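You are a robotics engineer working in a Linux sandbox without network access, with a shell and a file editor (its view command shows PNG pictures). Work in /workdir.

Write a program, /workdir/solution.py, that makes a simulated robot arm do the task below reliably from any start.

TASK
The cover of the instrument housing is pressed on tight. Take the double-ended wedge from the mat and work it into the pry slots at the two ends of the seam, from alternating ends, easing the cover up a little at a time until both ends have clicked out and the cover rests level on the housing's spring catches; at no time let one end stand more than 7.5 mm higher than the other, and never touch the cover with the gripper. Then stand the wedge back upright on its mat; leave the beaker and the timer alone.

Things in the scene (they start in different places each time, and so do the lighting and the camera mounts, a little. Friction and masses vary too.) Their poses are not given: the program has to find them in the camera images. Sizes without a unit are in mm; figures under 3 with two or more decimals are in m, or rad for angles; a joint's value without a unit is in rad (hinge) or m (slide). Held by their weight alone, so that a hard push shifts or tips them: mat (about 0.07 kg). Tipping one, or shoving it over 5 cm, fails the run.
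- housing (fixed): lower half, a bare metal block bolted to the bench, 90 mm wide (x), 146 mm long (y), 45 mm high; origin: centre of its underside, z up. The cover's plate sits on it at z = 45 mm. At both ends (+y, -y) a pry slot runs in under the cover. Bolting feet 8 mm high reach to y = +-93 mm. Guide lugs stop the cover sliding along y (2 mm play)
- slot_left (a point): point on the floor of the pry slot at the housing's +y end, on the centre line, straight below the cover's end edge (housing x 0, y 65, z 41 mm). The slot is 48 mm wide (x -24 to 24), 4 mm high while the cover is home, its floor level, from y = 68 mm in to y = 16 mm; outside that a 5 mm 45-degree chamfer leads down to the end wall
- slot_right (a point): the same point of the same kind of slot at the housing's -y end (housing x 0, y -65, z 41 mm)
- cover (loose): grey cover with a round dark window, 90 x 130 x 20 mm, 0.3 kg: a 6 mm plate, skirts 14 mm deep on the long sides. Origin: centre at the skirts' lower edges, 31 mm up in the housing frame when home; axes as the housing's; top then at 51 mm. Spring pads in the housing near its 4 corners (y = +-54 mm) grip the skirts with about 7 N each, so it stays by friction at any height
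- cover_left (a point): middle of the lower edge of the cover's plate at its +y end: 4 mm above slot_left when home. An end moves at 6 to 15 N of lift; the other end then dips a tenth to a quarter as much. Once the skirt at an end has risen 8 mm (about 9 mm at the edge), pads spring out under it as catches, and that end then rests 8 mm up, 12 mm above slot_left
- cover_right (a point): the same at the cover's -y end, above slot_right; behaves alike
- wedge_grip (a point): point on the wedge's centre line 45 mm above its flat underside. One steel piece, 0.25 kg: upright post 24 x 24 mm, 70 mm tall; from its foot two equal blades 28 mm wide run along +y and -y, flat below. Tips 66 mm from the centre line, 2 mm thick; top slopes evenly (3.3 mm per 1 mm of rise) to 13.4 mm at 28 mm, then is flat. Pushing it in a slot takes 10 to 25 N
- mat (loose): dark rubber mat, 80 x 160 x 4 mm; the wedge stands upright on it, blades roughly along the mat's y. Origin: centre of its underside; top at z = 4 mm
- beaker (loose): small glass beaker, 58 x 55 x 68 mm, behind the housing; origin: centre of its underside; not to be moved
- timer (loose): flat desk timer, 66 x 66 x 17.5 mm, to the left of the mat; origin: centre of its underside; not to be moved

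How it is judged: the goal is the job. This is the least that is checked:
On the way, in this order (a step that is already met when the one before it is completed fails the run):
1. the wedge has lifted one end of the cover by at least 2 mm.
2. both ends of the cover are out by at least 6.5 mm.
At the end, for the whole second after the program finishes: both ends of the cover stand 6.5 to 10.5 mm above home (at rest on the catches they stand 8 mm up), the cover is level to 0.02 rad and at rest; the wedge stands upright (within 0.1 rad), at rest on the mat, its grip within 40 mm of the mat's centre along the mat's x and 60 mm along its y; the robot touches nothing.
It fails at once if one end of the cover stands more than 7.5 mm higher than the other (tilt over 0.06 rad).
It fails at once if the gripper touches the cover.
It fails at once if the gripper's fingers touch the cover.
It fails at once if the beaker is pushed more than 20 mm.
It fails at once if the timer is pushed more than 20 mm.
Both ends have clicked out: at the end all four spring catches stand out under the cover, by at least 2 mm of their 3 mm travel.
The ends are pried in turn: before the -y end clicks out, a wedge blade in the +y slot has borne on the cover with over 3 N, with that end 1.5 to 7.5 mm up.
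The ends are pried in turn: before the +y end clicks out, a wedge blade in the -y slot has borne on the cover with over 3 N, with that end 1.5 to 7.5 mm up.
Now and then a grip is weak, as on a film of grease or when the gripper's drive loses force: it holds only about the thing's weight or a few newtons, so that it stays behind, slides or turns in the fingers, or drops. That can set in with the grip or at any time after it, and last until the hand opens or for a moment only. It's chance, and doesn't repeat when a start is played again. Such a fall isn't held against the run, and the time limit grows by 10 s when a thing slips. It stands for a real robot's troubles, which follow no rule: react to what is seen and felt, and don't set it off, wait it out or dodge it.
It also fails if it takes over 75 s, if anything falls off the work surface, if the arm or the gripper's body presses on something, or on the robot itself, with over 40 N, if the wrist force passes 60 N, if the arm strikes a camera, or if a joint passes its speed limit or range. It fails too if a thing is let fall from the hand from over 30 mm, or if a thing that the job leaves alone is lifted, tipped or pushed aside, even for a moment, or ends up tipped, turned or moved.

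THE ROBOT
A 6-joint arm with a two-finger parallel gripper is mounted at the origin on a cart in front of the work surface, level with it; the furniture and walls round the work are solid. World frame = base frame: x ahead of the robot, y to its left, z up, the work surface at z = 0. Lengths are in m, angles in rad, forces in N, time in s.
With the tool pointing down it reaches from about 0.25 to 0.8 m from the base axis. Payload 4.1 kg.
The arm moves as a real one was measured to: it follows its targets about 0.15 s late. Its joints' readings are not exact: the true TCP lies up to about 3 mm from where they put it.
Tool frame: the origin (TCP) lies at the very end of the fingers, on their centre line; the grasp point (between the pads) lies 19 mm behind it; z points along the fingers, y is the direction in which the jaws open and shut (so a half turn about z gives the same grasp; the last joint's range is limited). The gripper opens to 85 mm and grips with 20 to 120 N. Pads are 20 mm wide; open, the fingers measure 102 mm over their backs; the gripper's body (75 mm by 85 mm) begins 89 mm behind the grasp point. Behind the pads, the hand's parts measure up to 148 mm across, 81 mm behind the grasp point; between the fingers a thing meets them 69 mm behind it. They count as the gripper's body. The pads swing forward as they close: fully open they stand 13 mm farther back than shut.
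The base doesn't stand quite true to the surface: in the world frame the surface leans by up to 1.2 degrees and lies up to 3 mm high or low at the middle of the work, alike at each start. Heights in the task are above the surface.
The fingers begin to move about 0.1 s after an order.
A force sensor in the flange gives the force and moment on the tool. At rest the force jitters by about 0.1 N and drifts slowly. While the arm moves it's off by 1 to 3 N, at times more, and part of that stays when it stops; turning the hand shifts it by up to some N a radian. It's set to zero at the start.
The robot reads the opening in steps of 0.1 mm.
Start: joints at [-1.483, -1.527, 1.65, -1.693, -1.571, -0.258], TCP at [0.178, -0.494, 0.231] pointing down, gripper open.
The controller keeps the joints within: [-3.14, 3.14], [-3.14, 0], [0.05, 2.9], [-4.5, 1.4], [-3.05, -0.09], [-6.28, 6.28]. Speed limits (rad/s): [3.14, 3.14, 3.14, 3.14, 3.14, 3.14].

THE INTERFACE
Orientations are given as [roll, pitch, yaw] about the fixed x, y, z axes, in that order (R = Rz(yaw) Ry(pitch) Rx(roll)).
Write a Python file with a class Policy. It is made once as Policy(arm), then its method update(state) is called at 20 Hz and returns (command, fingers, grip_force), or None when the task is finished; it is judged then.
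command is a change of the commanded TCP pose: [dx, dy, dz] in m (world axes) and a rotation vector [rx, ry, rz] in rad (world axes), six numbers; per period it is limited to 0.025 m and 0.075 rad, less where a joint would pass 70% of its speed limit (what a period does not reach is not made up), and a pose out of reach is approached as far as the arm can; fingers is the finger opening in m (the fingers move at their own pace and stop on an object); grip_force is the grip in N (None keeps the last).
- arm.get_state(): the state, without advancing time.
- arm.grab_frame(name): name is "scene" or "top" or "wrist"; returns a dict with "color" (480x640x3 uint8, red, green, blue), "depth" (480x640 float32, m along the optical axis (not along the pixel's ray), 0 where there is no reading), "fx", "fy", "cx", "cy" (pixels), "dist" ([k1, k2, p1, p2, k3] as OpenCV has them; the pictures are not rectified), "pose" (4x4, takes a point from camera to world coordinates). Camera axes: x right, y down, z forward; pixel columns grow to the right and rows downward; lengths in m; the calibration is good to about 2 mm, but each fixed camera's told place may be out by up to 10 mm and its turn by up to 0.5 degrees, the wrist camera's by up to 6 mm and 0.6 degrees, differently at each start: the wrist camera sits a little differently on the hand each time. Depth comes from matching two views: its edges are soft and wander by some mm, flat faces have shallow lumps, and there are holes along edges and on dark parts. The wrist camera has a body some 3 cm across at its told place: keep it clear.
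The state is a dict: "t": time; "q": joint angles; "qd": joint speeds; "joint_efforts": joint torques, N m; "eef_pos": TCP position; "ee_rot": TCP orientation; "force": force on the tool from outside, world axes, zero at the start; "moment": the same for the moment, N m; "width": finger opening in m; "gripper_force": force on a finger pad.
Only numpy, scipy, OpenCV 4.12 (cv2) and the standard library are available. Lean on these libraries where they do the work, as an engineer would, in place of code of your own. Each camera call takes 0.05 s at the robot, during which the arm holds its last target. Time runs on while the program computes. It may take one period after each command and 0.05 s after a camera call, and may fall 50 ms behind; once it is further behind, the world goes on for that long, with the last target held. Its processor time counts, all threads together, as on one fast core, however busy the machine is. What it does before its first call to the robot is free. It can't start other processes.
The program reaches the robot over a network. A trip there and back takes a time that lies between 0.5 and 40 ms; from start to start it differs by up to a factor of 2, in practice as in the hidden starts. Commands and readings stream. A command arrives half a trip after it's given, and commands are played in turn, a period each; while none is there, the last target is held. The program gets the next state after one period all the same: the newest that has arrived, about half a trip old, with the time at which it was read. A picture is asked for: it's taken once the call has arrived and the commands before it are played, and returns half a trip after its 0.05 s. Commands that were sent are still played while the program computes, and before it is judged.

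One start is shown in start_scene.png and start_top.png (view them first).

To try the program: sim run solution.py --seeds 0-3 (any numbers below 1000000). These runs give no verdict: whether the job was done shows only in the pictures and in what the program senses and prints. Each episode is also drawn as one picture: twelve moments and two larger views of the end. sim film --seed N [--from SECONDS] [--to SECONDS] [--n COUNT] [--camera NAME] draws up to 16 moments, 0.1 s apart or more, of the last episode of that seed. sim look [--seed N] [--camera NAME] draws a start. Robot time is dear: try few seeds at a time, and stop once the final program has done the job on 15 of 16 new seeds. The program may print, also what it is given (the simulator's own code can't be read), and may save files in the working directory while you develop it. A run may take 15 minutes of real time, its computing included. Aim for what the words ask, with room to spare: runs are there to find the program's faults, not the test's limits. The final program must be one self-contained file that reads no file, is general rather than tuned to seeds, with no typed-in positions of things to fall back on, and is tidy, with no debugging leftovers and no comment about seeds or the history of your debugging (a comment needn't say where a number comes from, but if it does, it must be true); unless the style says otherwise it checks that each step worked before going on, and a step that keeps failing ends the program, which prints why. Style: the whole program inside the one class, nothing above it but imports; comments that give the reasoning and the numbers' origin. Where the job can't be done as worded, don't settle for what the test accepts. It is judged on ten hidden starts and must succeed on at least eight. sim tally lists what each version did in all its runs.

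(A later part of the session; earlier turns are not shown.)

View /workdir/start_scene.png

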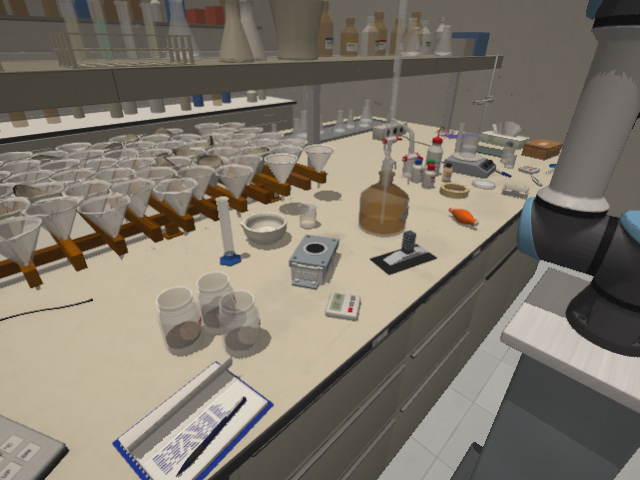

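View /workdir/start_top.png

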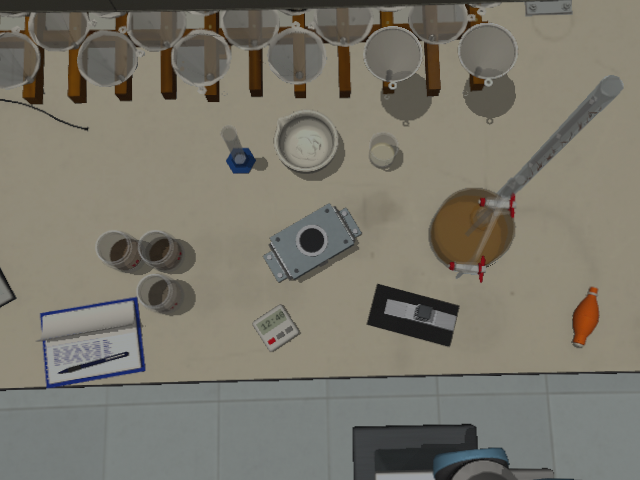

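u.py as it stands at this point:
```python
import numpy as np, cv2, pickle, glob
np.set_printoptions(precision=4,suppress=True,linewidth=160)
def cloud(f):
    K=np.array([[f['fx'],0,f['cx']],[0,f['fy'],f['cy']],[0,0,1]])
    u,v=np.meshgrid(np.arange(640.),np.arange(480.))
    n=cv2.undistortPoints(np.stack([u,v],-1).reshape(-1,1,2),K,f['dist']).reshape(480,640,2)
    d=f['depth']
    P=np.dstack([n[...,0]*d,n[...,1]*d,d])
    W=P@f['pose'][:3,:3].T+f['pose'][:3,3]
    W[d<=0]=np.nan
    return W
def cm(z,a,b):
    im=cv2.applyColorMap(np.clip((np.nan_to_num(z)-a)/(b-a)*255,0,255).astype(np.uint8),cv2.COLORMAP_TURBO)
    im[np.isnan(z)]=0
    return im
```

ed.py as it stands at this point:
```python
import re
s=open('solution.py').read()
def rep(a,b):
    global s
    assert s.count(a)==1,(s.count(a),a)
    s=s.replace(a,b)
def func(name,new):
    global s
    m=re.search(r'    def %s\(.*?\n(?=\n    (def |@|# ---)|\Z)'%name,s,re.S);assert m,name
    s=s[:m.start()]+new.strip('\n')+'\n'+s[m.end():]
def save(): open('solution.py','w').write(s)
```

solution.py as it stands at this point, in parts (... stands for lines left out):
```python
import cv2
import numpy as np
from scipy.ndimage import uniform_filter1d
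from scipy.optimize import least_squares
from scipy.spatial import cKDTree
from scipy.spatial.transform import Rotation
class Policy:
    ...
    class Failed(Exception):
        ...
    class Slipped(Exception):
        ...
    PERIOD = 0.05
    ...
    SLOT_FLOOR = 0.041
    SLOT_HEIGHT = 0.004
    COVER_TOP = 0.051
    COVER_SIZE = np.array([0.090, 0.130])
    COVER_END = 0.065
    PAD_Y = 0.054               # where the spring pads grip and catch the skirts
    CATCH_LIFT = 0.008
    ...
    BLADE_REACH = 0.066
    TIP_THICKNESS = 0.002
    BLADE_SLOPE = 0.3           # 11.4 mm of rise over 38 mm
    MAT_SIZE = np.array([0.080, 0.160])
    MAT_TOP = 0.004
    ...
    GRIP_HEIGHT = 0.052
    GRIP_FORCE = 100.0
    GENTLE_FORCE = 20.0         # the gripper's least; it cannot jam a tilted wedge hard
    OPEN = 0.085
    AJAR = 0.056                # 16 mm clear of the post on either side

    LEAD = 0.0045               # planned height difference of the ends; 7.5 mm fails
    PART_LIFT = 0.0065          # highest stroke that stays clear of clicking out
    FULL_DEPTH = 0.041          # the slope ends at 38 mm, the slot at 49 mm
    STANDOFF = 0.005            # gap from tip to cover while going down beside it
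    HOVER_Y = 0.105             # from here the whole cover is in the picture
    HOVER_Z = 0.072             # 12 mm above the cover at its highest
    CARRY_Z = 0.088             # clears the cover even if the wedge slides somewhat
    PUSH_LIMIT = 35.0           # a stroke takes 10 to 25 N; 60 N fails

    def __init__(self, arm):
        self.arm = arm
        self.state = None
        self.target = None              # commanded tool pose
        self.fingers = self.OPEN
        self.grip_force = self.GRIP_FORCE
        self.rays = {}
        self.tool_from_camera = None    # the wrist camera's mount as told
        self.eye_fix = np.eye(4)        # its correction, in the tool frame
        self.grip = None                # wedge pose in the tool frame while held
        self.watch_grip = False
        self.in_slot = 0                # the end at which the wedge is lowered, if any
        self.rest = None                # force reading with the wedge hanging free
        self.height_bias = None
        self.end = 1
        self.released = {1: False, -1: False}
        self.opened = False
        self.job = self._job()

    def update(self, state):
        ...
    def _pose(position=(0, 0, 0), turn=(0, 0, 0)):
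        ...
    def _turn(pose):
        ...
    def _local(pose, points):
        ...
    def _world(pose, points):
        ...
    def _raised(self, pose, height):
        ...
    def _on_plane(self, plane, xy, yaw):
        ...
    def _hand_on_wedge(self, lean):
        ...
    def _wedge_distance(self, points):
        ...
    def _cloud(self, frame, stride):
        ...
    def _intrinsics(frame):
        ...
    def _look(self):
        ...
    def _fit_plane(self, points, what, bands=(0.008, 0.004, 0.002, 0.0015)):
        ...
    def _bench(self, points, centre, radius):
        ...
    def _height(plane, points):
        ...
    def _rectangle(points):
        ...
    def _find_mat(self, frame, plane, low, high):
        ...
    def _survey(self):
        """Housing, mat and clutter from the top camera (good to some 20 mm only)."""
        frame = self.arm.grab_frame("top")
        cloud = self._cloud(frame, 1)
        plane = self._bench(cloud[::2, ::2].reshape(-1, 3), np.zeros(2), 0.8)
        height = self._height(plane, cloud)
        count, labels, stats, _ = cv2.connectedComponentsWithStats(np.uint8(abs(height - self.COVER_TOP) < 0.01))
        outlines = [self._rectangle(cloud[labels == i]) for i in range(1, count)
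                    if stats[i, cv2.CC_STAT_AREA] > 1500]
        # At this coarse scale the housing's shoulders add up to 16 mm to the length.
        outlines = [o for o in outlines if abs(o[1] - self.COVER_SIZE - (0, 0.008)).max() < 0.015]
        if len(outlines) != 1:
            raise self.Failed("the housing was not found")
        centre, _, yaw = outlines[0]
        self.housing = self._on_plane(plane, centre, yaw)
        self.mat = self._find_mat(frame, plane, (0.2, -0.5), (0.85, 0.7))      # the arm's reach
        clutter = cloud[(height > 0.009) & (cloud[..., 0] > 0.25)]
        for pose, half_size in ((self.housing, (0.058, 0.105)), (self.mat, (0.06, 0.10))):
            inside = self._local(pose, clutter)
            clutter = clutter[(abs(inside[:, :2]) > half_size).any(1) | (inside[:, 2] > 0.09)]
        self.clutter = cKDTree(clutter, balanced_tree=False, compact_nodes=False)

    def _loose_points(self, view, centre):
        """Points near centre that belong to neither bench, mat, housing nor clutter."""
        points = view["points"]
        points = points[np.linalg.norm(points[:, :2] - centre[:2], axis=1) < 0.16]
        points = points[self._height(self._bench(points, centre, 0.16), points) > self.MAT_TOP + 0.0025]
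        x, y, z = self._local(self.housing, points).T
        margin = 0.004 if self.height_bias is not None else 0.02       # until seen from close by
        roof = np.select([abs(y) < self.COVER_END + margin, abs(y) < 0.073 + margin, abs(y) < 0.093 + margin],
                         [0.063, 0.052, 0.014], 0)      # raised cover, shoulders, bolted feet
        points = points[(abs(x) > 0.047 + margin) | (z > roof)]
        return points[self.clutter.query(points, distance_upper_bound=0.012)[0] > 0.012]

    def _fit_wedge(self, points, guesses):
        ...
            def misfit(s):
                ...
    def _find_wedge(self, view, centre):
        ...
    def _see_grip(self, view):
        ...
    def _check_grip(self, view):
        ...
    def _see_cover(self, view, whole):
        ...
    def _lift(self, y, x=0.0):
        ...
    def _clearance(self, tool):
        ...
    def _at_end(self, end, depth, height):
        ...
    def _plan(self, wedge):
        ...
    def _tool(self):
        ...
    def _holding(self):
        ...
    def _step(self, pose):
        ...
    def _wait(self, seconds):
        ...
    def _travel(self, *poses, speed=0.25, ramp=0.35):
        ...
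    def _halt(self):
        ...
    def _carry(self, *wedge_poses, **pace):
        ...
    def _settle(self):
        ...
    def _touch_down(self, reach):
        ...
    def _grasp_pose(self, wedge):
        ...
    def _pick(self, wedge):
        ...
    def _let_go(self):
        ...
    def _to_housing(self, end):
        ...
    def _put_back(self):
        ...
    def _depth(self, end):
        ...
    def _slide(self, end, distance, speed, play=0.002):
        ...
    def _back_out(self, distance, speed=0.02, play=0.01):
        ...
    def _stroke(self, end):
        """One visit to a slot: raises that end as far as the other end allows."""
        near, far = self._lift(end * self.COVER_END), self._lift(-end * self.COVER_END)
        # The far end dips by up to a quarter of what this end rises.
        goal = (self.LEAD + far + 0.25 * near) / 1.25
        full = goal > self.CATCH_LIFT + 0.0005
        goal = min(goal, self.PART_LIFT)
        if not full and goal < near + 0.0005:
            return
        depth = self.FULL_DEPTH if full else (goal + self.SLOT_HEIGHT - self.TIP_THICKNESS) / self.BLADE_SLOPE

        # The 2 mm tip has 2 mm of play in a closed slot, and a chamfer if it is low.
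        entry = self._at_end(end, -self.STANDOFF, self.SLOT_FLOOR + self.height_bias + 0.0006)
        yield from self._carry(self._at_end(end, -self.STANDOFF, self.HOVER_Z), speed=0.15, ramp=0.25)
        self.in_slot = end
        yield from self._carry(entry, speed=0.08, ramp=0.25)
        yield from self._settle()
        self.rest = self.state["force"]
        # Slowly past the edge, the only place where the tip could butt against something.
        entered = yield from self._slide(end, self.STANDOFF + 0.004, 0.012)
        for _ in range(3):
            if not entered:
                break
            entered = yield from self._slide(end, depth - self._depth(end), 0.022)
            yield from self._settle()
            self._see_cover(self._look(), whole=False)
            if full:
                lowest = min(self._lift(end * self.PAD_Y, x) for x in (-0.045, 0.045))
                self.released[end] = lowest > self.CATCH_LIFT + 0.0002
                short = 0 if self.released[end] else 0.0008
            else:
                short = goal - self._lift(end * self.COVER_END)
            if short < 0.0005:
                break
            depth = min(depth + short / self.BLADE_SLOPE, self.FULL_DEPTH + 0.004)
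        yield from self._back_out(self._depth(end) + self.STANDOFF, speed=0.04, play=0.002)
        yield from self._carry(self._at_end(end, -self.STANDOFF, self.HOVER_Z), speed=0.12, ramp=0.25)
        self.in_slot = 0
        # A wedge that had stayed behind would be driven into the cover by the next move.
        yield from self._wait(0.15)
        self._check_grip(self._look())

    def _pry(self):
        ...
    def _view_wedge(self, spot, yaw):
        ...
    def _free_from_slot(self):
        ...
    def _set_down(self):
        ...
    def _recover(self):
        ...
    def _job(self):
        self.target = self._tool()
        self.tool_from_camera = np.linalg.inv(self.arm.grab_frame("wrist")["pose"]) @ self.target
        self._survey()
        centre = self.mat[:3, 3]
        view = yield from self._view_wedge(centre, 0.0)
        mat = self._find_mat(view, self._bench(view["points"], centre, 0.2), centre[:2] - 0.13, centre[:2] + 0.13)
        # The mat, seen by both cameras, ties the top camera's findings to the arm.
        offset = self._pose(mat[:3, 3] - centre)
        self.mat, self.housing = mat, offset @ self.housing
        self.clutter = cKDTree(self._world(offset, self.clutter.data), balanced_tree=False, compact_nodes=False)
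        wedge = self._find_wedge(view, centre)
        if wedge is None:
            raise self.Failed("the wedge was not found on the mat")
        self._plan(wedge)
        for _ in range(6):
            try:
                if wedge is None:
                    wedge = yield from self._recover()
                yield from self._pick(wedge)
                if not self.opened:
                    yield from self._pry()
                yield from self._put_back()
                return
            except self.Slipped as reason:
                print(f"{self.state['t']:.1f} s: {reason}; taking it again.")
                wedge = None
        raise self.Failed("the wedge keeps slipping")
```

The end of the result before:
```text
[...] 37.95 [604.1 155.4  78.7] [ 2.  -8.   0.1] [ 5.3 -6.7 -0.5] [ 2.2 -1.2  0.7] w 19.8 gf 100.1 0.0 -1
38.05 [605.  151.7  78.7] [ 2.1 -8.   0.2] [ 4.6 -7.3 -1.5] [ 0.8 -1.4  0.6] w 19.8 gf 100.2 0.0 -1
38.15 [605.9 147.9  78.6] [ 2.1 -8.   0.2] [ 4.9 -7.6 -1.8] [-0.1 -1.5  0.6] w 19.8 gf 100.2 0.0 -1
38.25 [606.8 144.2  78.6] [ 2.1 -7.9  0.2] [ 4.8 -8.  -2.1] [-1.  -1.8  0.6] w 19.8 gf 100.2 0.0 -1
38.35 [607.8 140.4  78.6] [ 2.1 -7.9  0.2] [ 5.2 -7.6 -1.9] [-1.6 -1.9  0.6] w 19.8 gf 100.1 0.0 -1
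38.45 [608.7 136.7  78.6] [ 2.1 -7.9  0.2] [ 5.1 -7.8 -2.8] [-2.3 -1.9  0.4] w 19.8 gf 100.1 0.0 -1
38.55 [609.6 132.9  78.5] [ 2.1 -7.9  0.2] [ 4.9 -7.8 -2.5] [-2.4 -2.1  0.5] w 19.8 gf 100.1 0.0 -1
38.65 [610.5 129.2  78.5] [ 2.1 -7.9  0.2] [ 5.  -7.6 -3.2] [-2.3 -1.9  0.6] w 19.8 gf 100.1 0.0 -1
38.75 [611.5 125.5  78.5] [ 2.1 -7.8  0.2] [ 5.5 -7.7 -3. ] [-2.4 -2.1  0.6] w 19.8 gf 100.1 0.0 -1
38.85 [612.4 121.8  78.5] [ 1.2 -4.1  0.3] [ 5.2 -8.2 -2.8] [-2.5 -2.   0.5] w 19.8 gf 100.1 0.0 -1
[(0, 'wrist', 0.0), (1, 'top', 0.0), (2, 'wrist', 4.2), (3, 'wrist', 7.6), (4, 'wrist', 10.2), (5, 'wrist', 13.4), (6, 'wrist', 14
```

```bash
cd /workdir; cat > off.py <<'E'
from u import *
import sys,time
import solution
from solution import Policy
from scipy.optimize import least_squares
np.set_printoptions(precision=2)
class A:
    def grab_frame(s,n): return s.f[n]
def load(fn):
    log,fr=pickle.load(open(fn,'rb'));a=A();p=Policy(a);p.state=log[0]
    a.f={'wrist':fr[0][2],'top':fr[1][2]}
    p.target=p._tool();p.tool_from_camera=np.linalg.inv(fr[0][2]['pose'])@p.target
    t=time.process_time();p._survey();p.ts=time.process_time()-t
    def view(i):
        l=min(log,key=lambda l:abs(l['t']-fr[i][1]));p.state=l;a.f['wrist']=fr[i][2]
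        if l['housing'] is not None:p.housing=l['housing']
        return p._look()
    return p,view,log,fr
if __name__=='__main__':
  p,view,log,fr=load('d/r18399881.pkl');print(p.ts)
  ims=[]
  for i in (2,3,4,7,8,11,12):
    v=view(i);p.grip=np.linalg.inv(p._hand_on_wedge(0))
    if i>3:p.height_bias=0
    t=time.process_time()
    W=p._find_wedge(v,p.mat[:3,3]) if i==2 else v['tool']@p._see_grip(v)
    t=time.process_time()-t
    P=p._loose_points(v,W[:3,3]);L=p._local(W,P);L=L[abs(p._wedge_distance(L))<.006]
    s=least_squares(lambda s:1000*p._wedge_distance(p._local(p._pose(s[:3],s[3:]),L)),np.zeros(6),loss='cauchy',f_scale=.7,x_scale=[.01]*3+[.2]*3).x
    E=p._hand_on_wedge(0)@np.linalg.inv(v['tool'])@W
    print(i,round(t,3),len(P),len(L),E[:3,3]*1e3,p._turn(E)*57.3,s[:3]*1e3,s[3:]*57.3)
    L=p._local(p._pose(s[:3],s[3:]),L);d=p._wedge_distance(L);c=cm(d[None],-.0015,.0015)[0]
    im=np.full((480,800,3),60,np.uint8)
    for q,k in zip(L*5000,c):
        cv2.circle(im,(int(400+q[1]),int(80+q[0])),1,k.tolist(),-1);cv2.circle(im,(int(400+q[1]),int(470-q[2]*.85)),1,k.tolist(),-1);cv2.circle(im,(int(700+q[0]),int(470-q[2]*.85)),1,k.tolist(),-1)
    ims.append(im)
  cv2.imwrite('m.png',np.vstack([np.hstack(ims[:2]),np.hstack(ims[2:4])]))
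E
python3 off.py
```

View /workdir/m.png

```text
2.8814828300000004
2 0.038 1698 1236 [  -2.11  -22.1  -105.05] [ -0.81   5.22 -25.6 ] [ 0.01 -0.59  0.03] [0.16 0.03 0.05]
3 0.03 2180 2180 [ 0.1   2.03 -1.21] [ 0.36 -0.22  0.51] [-0.08  0.01 -0.  ] [-0.02  0.02 -0.11]
4 0.063 2140 2134 [ 0.03  1.6  -1.3 ] [ 0.47 -0.21  0.24] [-0.02  0.23  0.01] [-0.06  0.03  0.06]
7 0.085 2190 2154 [-0.01  2.41 -1.3 ] [ 0.15 -0.19  0.33] [-0.01 -0.56  0.01] [ 0.22 -0.06 -0.21]
8 0.084 2163 2161 [-0.01  1.28 -1.3 ] [ 0.64 -0.09  0.16] [ 0.08  0.28 -0.01] [-0.14 -0.11  0.22]
11 0.082 2152 2146 [ 0.    1.48 -1.26] [ 0.6  -0.25  0.34] [ 0.03  0.22 -0.01] [-0.07  0.    0.02]
12 0.072 2166 2166 [-0.04  2.75 -1.23] [ 0.03 -0.19  0.42] [-0.02 -0.78 -0.04] [ 0.34 -0.   -0.06]
```

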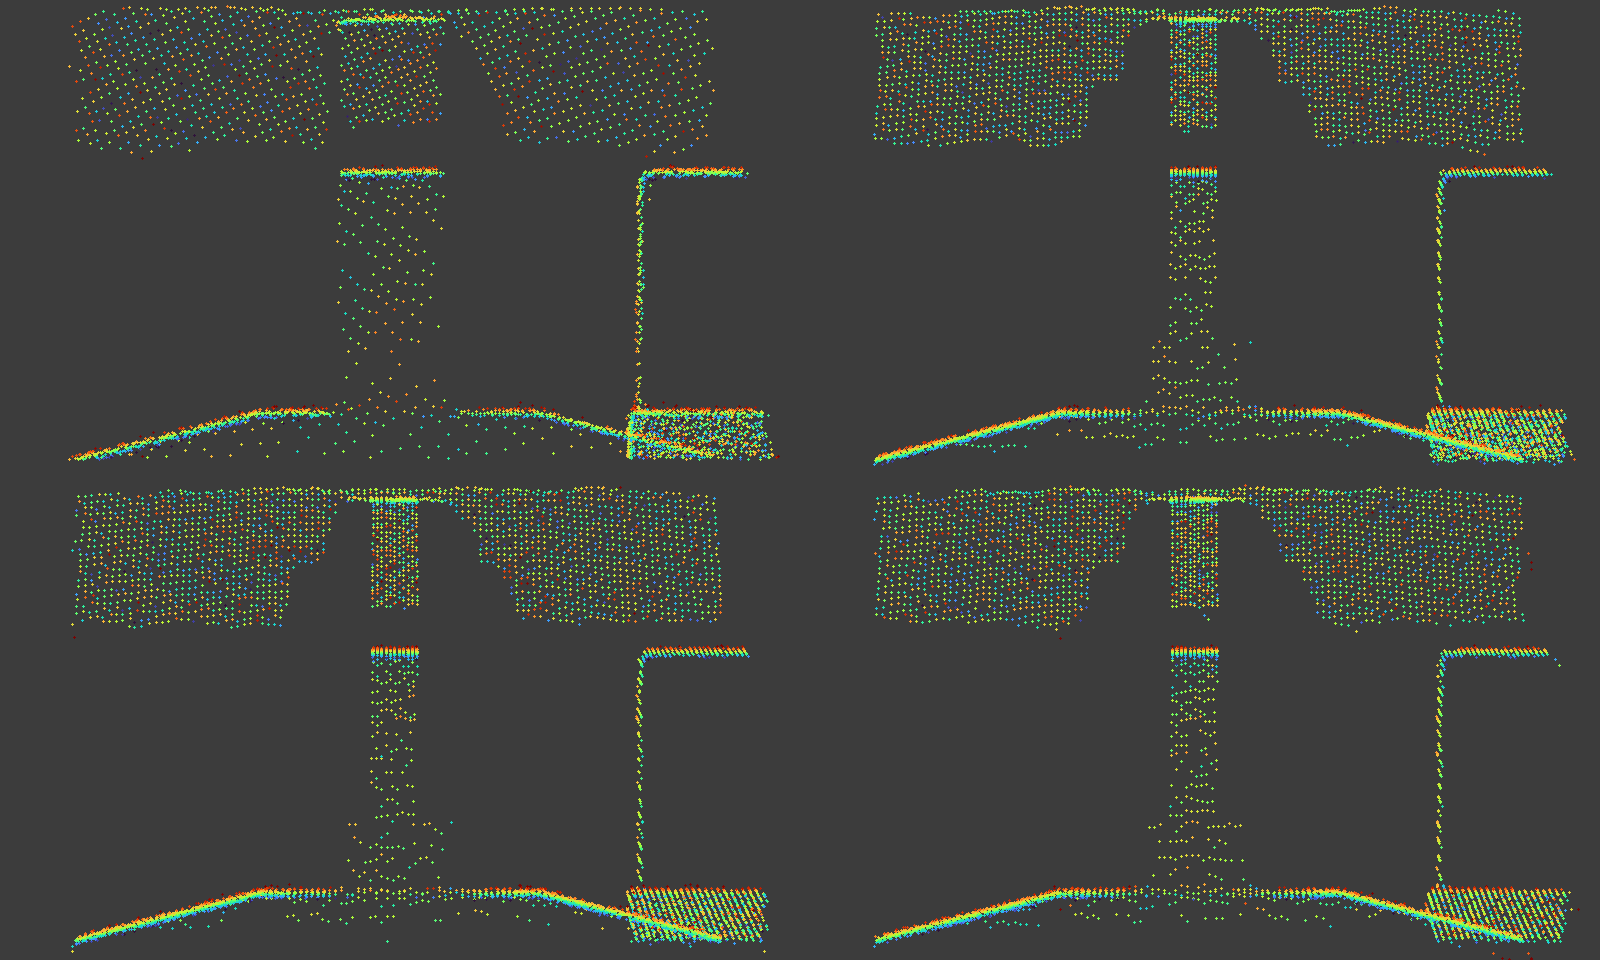

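```bash
cd /workdir; cat > e2.py <<'E'
from ed import *
rep("        self.arm = arm\n","        cv2.setNumThreads(1)            # the time of all threads is charged\n        self.arm = arm\n")
rep("// 900]","// 2500]")
rep("""        self.clutter = cKDTree(clutter, balanced_tree=False, compact_nodes=False)
""","""        self._store_clutter(clutter)

    def _store_clutter(self, points):
        self.clutter = cKDTree(points, balanced_tree=False, compact_nodes=False)
        # Walls are hidden from above, so low things also count with their whole footprint.
        self.footprints = cKDTree(points[points[:, 2] < 0.15, :2], balanced_tree=False, compact_nodes=False)
""")
rep("self.clutter = cKDTree(self._world(offset, self.clutter.data), balanced_tree=False, compact_nodes=False)","self._store_clutter(self._world(offset, self.clutter.data))")
rep("return points[self.clutter.query(points, distance_upper_bound=0.012)[0] > 0.012]","return points[(points[:, 2] < 0.2) & np.isinf(self.footprints.query(points[:, :2], distance_upper_bound=0.01)[0])]")
rep("""        # The 2 mm tip has 2 mm of play in a closed slot, and a chamfer if it is low.
        entry = self._at_end(end, -self.STANDOFF, self.SLOT_FLOOR + self.height_bias + 0.0006)
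""","""        # The 2 mm tip has 2 mm of play in a closed slot: aim for the middle of that.
        level = self.SLOT_FLOOR + self.height_bias + 0.001
""")
rep("""        yield from self._carry(entry, speed=0.08, ramp=0.25)
        yield from self._settle()
""","""        yield from self._carry(self._at_end(end, -self.STANDOFF, level), speed=0.08, ramp=0.25)
        yield from self._settle()
        # The way down adds some tenths of a millimetre of error, so aim again from here.
        view = self._look()
        self._check_grip(view)
        self._see_cover(view, whole=False)
        yield from self._carry(self._at_end(end, -self.STANDOFF, level), speed=0.02, ramp=0.1)
""")
rep("FULL_DEPTH = 0.041 ","FULL_DEPTH = 0.042 ")
rep("""                self.released[end] = lowest > self.CATCH_LIFT + 0.0002
                short = 0 if self.released[end] else 0.0008
""","""                self.released[end] = lowest > self.CATCH_LIFT + 0.0003
                short = self.CATCH_LIFT + 0.001 - lowest
""")
rep("            if short < 0.0005:\n","            if short < 0.0005 or depth >= self.DEEPEST:\n")
rep("self.FULL_DEPTH + 0.004)","self.DEEPEST)")
rep("    STANDOFF =","    DEEPEST = 0.046             # for when the arm's give under load leaves it short\n    STANDOFF =")
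save()
E
python3 e2.py; cat solution.py wrap.py > dev.py; sim run dev.py --seeds 1-3
```

```text
seed 1: ran (48.08 s, 1.19 s of it while the program computed)
  peaks (forces smoothed over 0.04 s; joint_speed as a share of its limit): {'wrist_N': 28.94, 'joint_speed': 0.58}
  printed:
      3.8 wedge (array([439.7 ,  75.7 ,   5.43]), array([ 0.11, -0.22,  0.31])) mat [441.98  67.9    5.52] 0.0
      3.8 lean -8.0 {1: 0, -1: -0.003} clear [45.77 39.44 18.01 20.54]
      6.9    grip [ 0.34 -4.5  -0.96] [ 0.28 -0.5   0.06]
      9.7    grip [ 0.42  0.02 -0.98] [-0.03 -0.6   0.06]
      9.7 cover 1 +-0.07 -0.07 roll -0.09 H [574.73 294.13   6.02] [-0.01 -0.75 36.72] bias 0.04
     11.2    grip [ 0.32  0.06 -1.02] [-0.02 -0.49  0.05]
     11.2   in   1 +0.07 -0.02 roll -0.03 H [574.73 294.13   6.58] [-0.01 -0.75 36.73] depth -5.0
     12.2       slide 9.0 True [-1. -0. -1.] [0. 1. 0.] z 41.45
     12.9       slide 14.8 True [-2.  0. -2.] [ 0. 19.  5.] z 41.37
     13.2   in   1 +1.88 -0.03 roll -0.00 H [574.73 294.13   6.41] [-0.05 -0.75 36.73] depth 18.8
     13.6       slide 5.9 True [-0.  0.  0.] [ 0. 19.  4.] z 41.56
     13.9   in   1 +3.60 --0.01 roll 0.07 H [574.73 294.13   6.36] [-0.05 -0.76 36.73] depth 24.7
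     14.7       slide -29.7 True [-1. -1. -6.] [ 2. 19.  2.] z 41.33
     15.5    grip [ 0.43  0.13 -1.02] [-0.02 -0.67  0.07]
     17.2    grip [ 0.43 -0.07 -1.  ] [ 0.07 -0.61  0.09]
     17.2 cover -1 +3.59 --0.19 roll -0.09 H [574.71 290.71   3.48] [-0.05 -0.65 36.34] bias 0.04
     18.6    grip [ 0.39  0.14 -1.03] [-0.   -0.59  0.14]
     18.6   in   -1 +3.54 --0.11 roll -0.04 H [574.71 290.71   3.05] [-0.03 -0.66 36.34] depth -4.7
     19.6       slide 9.0 True [-0. -1. -1.] [1. 0. 0.] z 41.43
     20.7       slide 24.1 True [ -1. -17.  -1.] [0. 0. 2.] z 41.96
     21.0   in   -1 +2.83 -4.41 roll -0.33 H [574.71 290.71   3.38] [ 0.02 -0.62 36.34] depth 28.2
     21.4       slide 6.7 True [ -0. -17.   0.] [0. 0. 2.] z 41.73
     21.7   in   -1 +2.52 -6.30 roll -0.46 H [574.71 290.71   3.5 ] [ 0.01 -0.64 36.34] depth 34.8
     22.8       slide -39.8 True [ -0. -16.   0.] [1. 4. 2.] z 40.65
     23.6    grip [ 0.35  0.04 -1.05] [-0.04 -0.56  0.06]
     25.2    grip [ 0.45  0.5  -1.04] [-0.21 -0.7  -0.09]
     25.2 cover 1 +2.29 -6.13 roll -0.57 H [574.17 295.29   6.15] [ 0.01 -0.76 36.72] bias 0.04
     26.7    grip [ 0.35  0.16 -1.03] [-0.05 -0.58  0.1 ]
     26.7   in   1 +2.45 -6.02 roll -0.39 H [574.17 295.29   6.6 ] [-0.01 -0.76 36.72] depth -4.6
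     27.7       slide 9.0 True [-0. -0. -1.] [0. 0. 0.] z 41.42
     29.4       slide 38.0 True [-1. -0. -3.] [ 1. 17.  4.] z 40.87
     29.7   in   1 +9.80 -4.94 roll -0.79 H [574.17 295.29   5.99] [-0.01 -0.74 36.72] depth 42.0
     31.0       slide -47.0 True [-0. -2. -2.] [1. 1. 1.] z 41.23
     31.8    grip [ 0.36  0.24 -1.03] [-0.09 -0.56 -0.02]
     33.5    grip [ 0.33 -0.12 -1.03] [-0.02 -0.56 -0.04]
     33.5 cover -1 +8.77 -4.76 roll -0.91 H [575.27 291.5    3.49] [-0.02 -0.64 35.74] bias 0.04
     34.9    grip [ 0.33  0.22 -1.04] [-0.07 -0.52 -0.09]
     34.9   in   -1 +8.69 -4.83 roll -0.86 H [575.27 291.5    3.07] [-0.03 -0.66 35.74] depth -4.5
     35.9       slide 9.0 True [-0. -0. -0.] [0. 0. 0.] z 41.45
     37.6       slide 38.0 True [ -1. -13.  -1.] [0. 0. 2.] z 41.58
     37.9   in   -1 +8.02 -8.99 roll 0.15 H [575.27 291.5    3.58] [-0.02 -0.63 35.74] depth 42.0
     39.2       slide -47.0 True [-0. -5. -0.] [1. 4. 3.] z 40.46
     40.0    grip [ 0.41  0.23 -1.07] [-0.08 -0.67  0.12]
     40.8    grip [ 0.37  0.15 -1.02] [-0.1  -0.56  0.1 ]
     40.8 cover -1 +8.06 -7.96 roll -0.02 H [574.56 294.4    3.43] [-0.03 -0.66 36.36] bias 0.04
     43.3    grip [ 0.37 -0.35 -0.97] [ 0.14 -0.61 -0.08]
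     46.4 wedge (array([441.6 ,  66.36,   5.13]), array([ 0.37, -0.22,  0.29])) mat [441.98  67.9    5.29] -0.0
    Done: the cover rests on its catches and the wedge stands on the mat.
    d/r18598193.pkl
seed 2: ran (47.55 s, 1.24 s of it while the program computed)
  peaks (forces smoothed over 0.04 s; joint_speed as a share of its limit): {'wrist_N': 25.07, 'joint_speed': 0.57}
  printed:
      4.0 wedge (array([439.05, 120.73,   4.51]), array([ 1.12, -0.16, -7.37])) mat [437.98 115.88   4.58] -0.21
      4.0 lean 0.0 {1: 0, -1: 0} clear [51.46 49.13 31.54 32.87]
      7.1    grip [ 0.22  0.57 -1.22] [-0.23 -0.38 -0.72]
      9.6    grip [ 0.34 -0.27 -1.23] [ 0.12 -0.6   0.39]
      9.6 cover 1 +0.00 --0.00 roll 0.06 H [568.8  256.61   2.11] [ 0.93 -0.25 17.72] bias -0.01
     11.0    grip [ 0.34  0.04 -1.28] [ 0.01 -0.54  0.52]
     11.0   in   1 +0.05 --0.08 roll 0.03 H [568.8  256.61   1.99] [ 0.93 -0.26 17.72] depth -5.2
     12.1       slide 9.0 True [-1. -0. -1.] [0. 1. 0.] z 41.52
     12.8       slide 14.6 True [-1.  0. -3.] [ 0. 19.  4.] z 41.74
     13.1   in   1 +1.92 --0.04 roll -0.01 H [568.8  256.61   2.1 ] [ 0.87 -0.25 17.72] depth 18.7
     13.4       slide 5.5 True [-0.  0.  0.] [ 0. 20.  3.] z 41.73
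     13.7   in   1 +3.60 --0.02 roll 0.12 H [568.8  256.61   2.14] [ 0.87 -0.25 17.72] depth 24.2
     14.5       slide -29.2 True [-0. -1. -3.] [ 1. 19.  2.] z 41.07
     15.3    grip [ 0.37  0.17 -1.29] [ 0.04 -0.54  0.22]
     17.0    grip [ 0.17 -0.2  -1.27] [ 0.16 -0.35  0.52]
     17.0 cover -1 +3.48 --0.12 roll -0.04 H [566.09 252.84   2.85] [ 0.94 -0.21 17.03] bias -0.01
     18.4    grip [ 0.28 -0.28 -1.3 ] [ 0.25 -0.48  0.66]
     18.4   in   -1 +3.50 --0.08 roll -0.02 H [566.09 252.84   2.92] [ 0.92 -0.16 17.03] depth -5.0
     19.4       slide 9.0 True [-0. -1. -1.] [0. 0. 0.] z 41.53
     20.5       slide 23.9 True [ -1. -17.  -2.] [0. 0. 2.] z 41.57
     20.8   in   -1 +2.73 -4.52 roll -0.13 H [566.09 252.84   2.85] [ 0.97 -0.14 17.03] depth 27.9
     21.2       slide 6.1 True [ -0. -16.   0.] [0. 0. 1.] z 41.65
     21.5   in   -1 +2.43 -6.36 roll -0.08 H [566.09 252.84   2.84] [ 0.96 -0.16 17.03] depth 34.0
     22.6       slide -39.0 True [ -1. -15.  -3.] [1. 1. 1.] z 41.06
     23.4    grip [ 0.19 -0.1  -1.26] [ 0.05 -0.47  0.48]
     25.0    grip [ 0.3  -0.09 -1.27] [ 0.01 -0.51  0.53]
     25.0 cover 1 +2.28 -6.14 roll -0.15 H [567.82 257.92   2.2 ] [ 0.92 -0.21 17.54] bias -0.01
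     26.5    grip [ 0.39 -0.18 -1.32] [ 0.07 -0.66  0.49]
     26.5   in   1 +2.33 -6.06 roll -0.11 H [567.82 257.92   1.99] [ 0.94 -0.25 17.54] depth -4.8
     27.5       slide 9.0 True [-1. -0. -1.] [1. 1. 0.] z 41.54
     29.2       slide 38.0 True [-1.  0. -2.] [ 1. 16.  2.] z 41.45
     29.5   in   1 +9.49 -4.81 roll -0.62 H [567.82 257.92   2.19] [ 0.93 -0.24 17.54] depth 42.0
     30.8       slide -47.0 True [-1. -1. -1.] [0. 3. 1.] z 40.67
     31.6    grip [ 0.32 -0.11 -1.26] [ 0.04 -0.58  0.65]
     33.3    grip [ 0.4  -0.34 -1.26] [ 0.1  -0.63  0.48]
     33.3 cover -1 +8.63 -4.66 roll -0.82 H [566.93 252.88   2.84] [ 0.93 -0.22 16.4 ] bias -0.01
     34.7    grip [ 0.34 -0.26 -1.27] [ 0.12 -0.5   0.38]
     34.7   in   -1 +8.64 -4.75 roll -0.73 H [566.93 252.88   2.89] [ 0.92 -0.16 16.4 ] depth -4.9
     35.7       slide 9.0 True [-0. -1. -0.] [0. 0. 0.] z 41.55
     37.4       slide 38.0 True [ -1. -12.  -2.] [1. 0. 1.] z 41.04
     37.7   in   -1 +7.99 -9.06 roll 0.09 H [566.93 252.88   2.78] [ 0.94 -0.16 16.4 ] depth 42.0
     39.0       slide -47.0 True [-1. -4. -1.] [1. 2. 2.] z 40.91
     39.8    grip [ 0.26 -0.19 -1.3 ] [ 0.15 -0.57  0.26]
     40.6    grip [ 0.39 -0.49 -1.32] [ 0.21 -0.54  0.56]
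     40.6 cover -1 +8.00 -8.00 roll 0.01 H [566.38 255.51   2.9 ] [ 0.91 -0.18 16.84] bias -0.01
     42.8    grip [ 0.38 -0.34 -1.23] [ 0.17 -0.52  0.37]
     45.9 wedge (array([437.79, 115.72,   3.99]), array([  1.23,  -0.17, -11.69])) mat [437.98 115.88   4.09] -0.21
    Done: the cover rests on its catches and the wedge stands on the mat.
    d/r18599206.pkl
seed 3: ran (47.63 s, 0.9 s of it while the program computed)
  peaks (forces smoothed over 0.04 s; joint_speed as a share of its limit): {'wrist_N': 30.74, 'joint_speed': 0.56}
  printed:
      3.5 wedge (array([441.41,  78.2 ,   6.5 ]), array([ 0.42, -0.23, 16.84])) mat [441.99  75.96   6.61] 0.0
      3.5 lean -4.0 {1: 0, -1: 0} clear [27.04 28.84 24.07 35.05]
      6.8    grip [ 1.08 -0.48 -0.63] [-0.46 -0.5   0.13]
      9.4    grip [ 1.07 -0.09 -0.71] [-0.   -0.57  0.04]
      9.4 cover 1 +-0.02 -0.02 roll -0.07 H [557.3  249.98   5.56] [ 0.62 -0.51 28.02] bias 0.08
     10.8    grip [ 1.16 -0.98 -0.7 ] [ 0.36 -0.52 -0.02]
     10.8   in   1 +0.02 --0.00 roll 0.09 H [557.3  249.98   5.61] [ 0.64 -0.52 28.02] depth -4.1
     11.9       slide 9.0 True [-0. -0. -1.] [0. 1. 0.] z 41.57
     12.6       slide 14.7 True [-1.  0. -3.] [ 0. 17.  3.] z 41.37
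     12.9   in   1 +1.74 --0.02 roll 0.04 H [557.3  249.98   5.66] [ 0.57 -0.52 28.01] depth 18.8
     13.3       slide 6.2 True [-1.  0.  0.] [ 0. 19.  3.] z 41.42
     13.6   in   1 +3.59 --0.04 roll 0.05 H [557.3  249.98   5.69] [ 0.57 -0.52 28.01] depth 25.0
     14.4       slide -30.0 True [-1. -1. -5.] [ 2. 17.  2.] z 41.09
     15.2    grip [ 1.09 -0.77 -0.73] [ 0.26 -0.63  0.04]
     16.9    grip [ 1.12 -0.72 -0.7 ] [ 0.3  -0.51 -0.03]
     16.9 cover -1 +3.50 --0.13 roll -0.09 H [557.38 247.88   5.12] [ 0.6  -0.44 27.87] bias 0.08
     18.3    grip [ 1.07 -0.17 -0.73] [ 0.1  -0.53  0.15]
     18.3   in   -1 +3.46 --0.09 roll 0.06 H [557.38 247.88   5.11] [ 0.61 -0.42 27.87] depth -4.4
     19.4       slide 9.0 True [-1. -0. -1.] [0. 0. 0.] z 41.53
     20.5       slide 23.9 True [ -1. -15.  -2.] [0. 0. 0.] z 41.63
     20.8   in   -1 +2.79 -4.62 roll -0.06 H [557.38 247.88   5.16] [ 0.65 -0.41 27.86] depth 27.9
     21.2       slide 5.8 True [ -1. -15.   0.] [0. 0. 1.] z 41.60
     21.5   in   -1 +2.56 -6.36 roll 0.02 H [557.38 247.88   5.14] [ 0.65 -0.41 27.86] depth 33.8
     22.5       slide -38.8 True [ -1. -14.  -1.] [1. 3. 2.] z 40.96
     23.3    grip [ 1.12 -0.61 -0.73] [ 0.15 -0.7  -0.05]
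     25.0    grip [ 1.18  0.02 -0.72] [-0.05 -0.68 -0.2 ]
     25.0 cover 1 +2.43 -6.08 roll -0.05 H [556.57 250.91   5.56] [ 0.62 -0.5  27.89] bias 0.08
     26.4    grip [ 1.14 -0.66 -0.73] [ 0.16 -0.68  0.08]
     26.4   in   1 +2.45 -6.08 roll -0.00 H [556.57 250.91   5.63] [ 0.63 -0.52 27.89] depth -4.3
     27.5       slide 9.0 True [-1. -0. -1.] [0. 0. 0.] z 41.51
     29.2       slide 38.0 True [-2. -0. -3.] [ 0. 17.  4.] z 41.22
     29.5   in   1 +9.47 -5.16 roll -0.21 H [556.57 250.91   5.6 ] [ 0.62 -0.51 27.89] depth 42.0
     30.8       slide -47.0 True [-1. -2. -2.] [0. 1. 1.] z 40.82
     31.6    grip [ 1.19 -0.4  -0.73] [ 0.09 -0.64 -0.16]
     33.3    grip [ 1.12 -1.02 -0.71] [ 0.29 -0.61 -0.26]
     33.3 cover -1 +8.34 -5.09 roll -0.13 H [557.38 248.08   5.12] [ 0.61 -0.44 27.88] bias 0.08
     34.7    grip [ 1.16 -0.18 -0.72] [ 0.01 -0.6   0.03]
     34.7   in   -1 +8.40 -5.10 roll -0.13 H [557.38 248.08   5.12] [ 0.6  -0.42 27.88] depth -4.1
     35.7       slide 9.0 True [-1. -1. -1.] [0. 0. 0.] z 41.54
     37.5       slide 38.0 True [ -1. -11.  -2.] [0. 0. 1.] z 41.06
     37.8   in   -1 +8.01 -9.08 roll -0.03 H [557.38 248.08   5.14] [ 0.61 -0.41 27.87] depth 42.0
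     39.0       slide -47.0 True [-1. -4. -0.] [0. 3. 2.] z 40.75
     39.9    grip [ 1.15 -0.12 -0.72] [ 0.01 -0.67 -0.03]
     40.7    grip [ 1.08 -0.46 -0.71] [ 0.1  -0.67 -0.06]
     40.7 cover -1 +7.95 -7.98 roll 0.02 H [556.54 249.86   5.17] [ 0.61 -0.42 28.25] bias 0.08
     42.9    grip [ 1.18 -0.43 -0.66] [ 0.08 -0.63  0.1 ]
     46.0 wedge (array([441.43,  74.72,   6.41]), array([ 1.04, -0.08,  0.  ])) mat [441.99  75.96   6.63] -0.0
    Done: the cover rests on its catches and the wedge stands on the mat.
    d/r18598936.pkl
seed 1 drawn, picture: /workdir/pics/film_8_1.png
seed 2 drawn, picture: /workdir/pics/film_8_2.png
seed 3 drawn, picture: /workdir/pics/film_8_3.png
3 run
```

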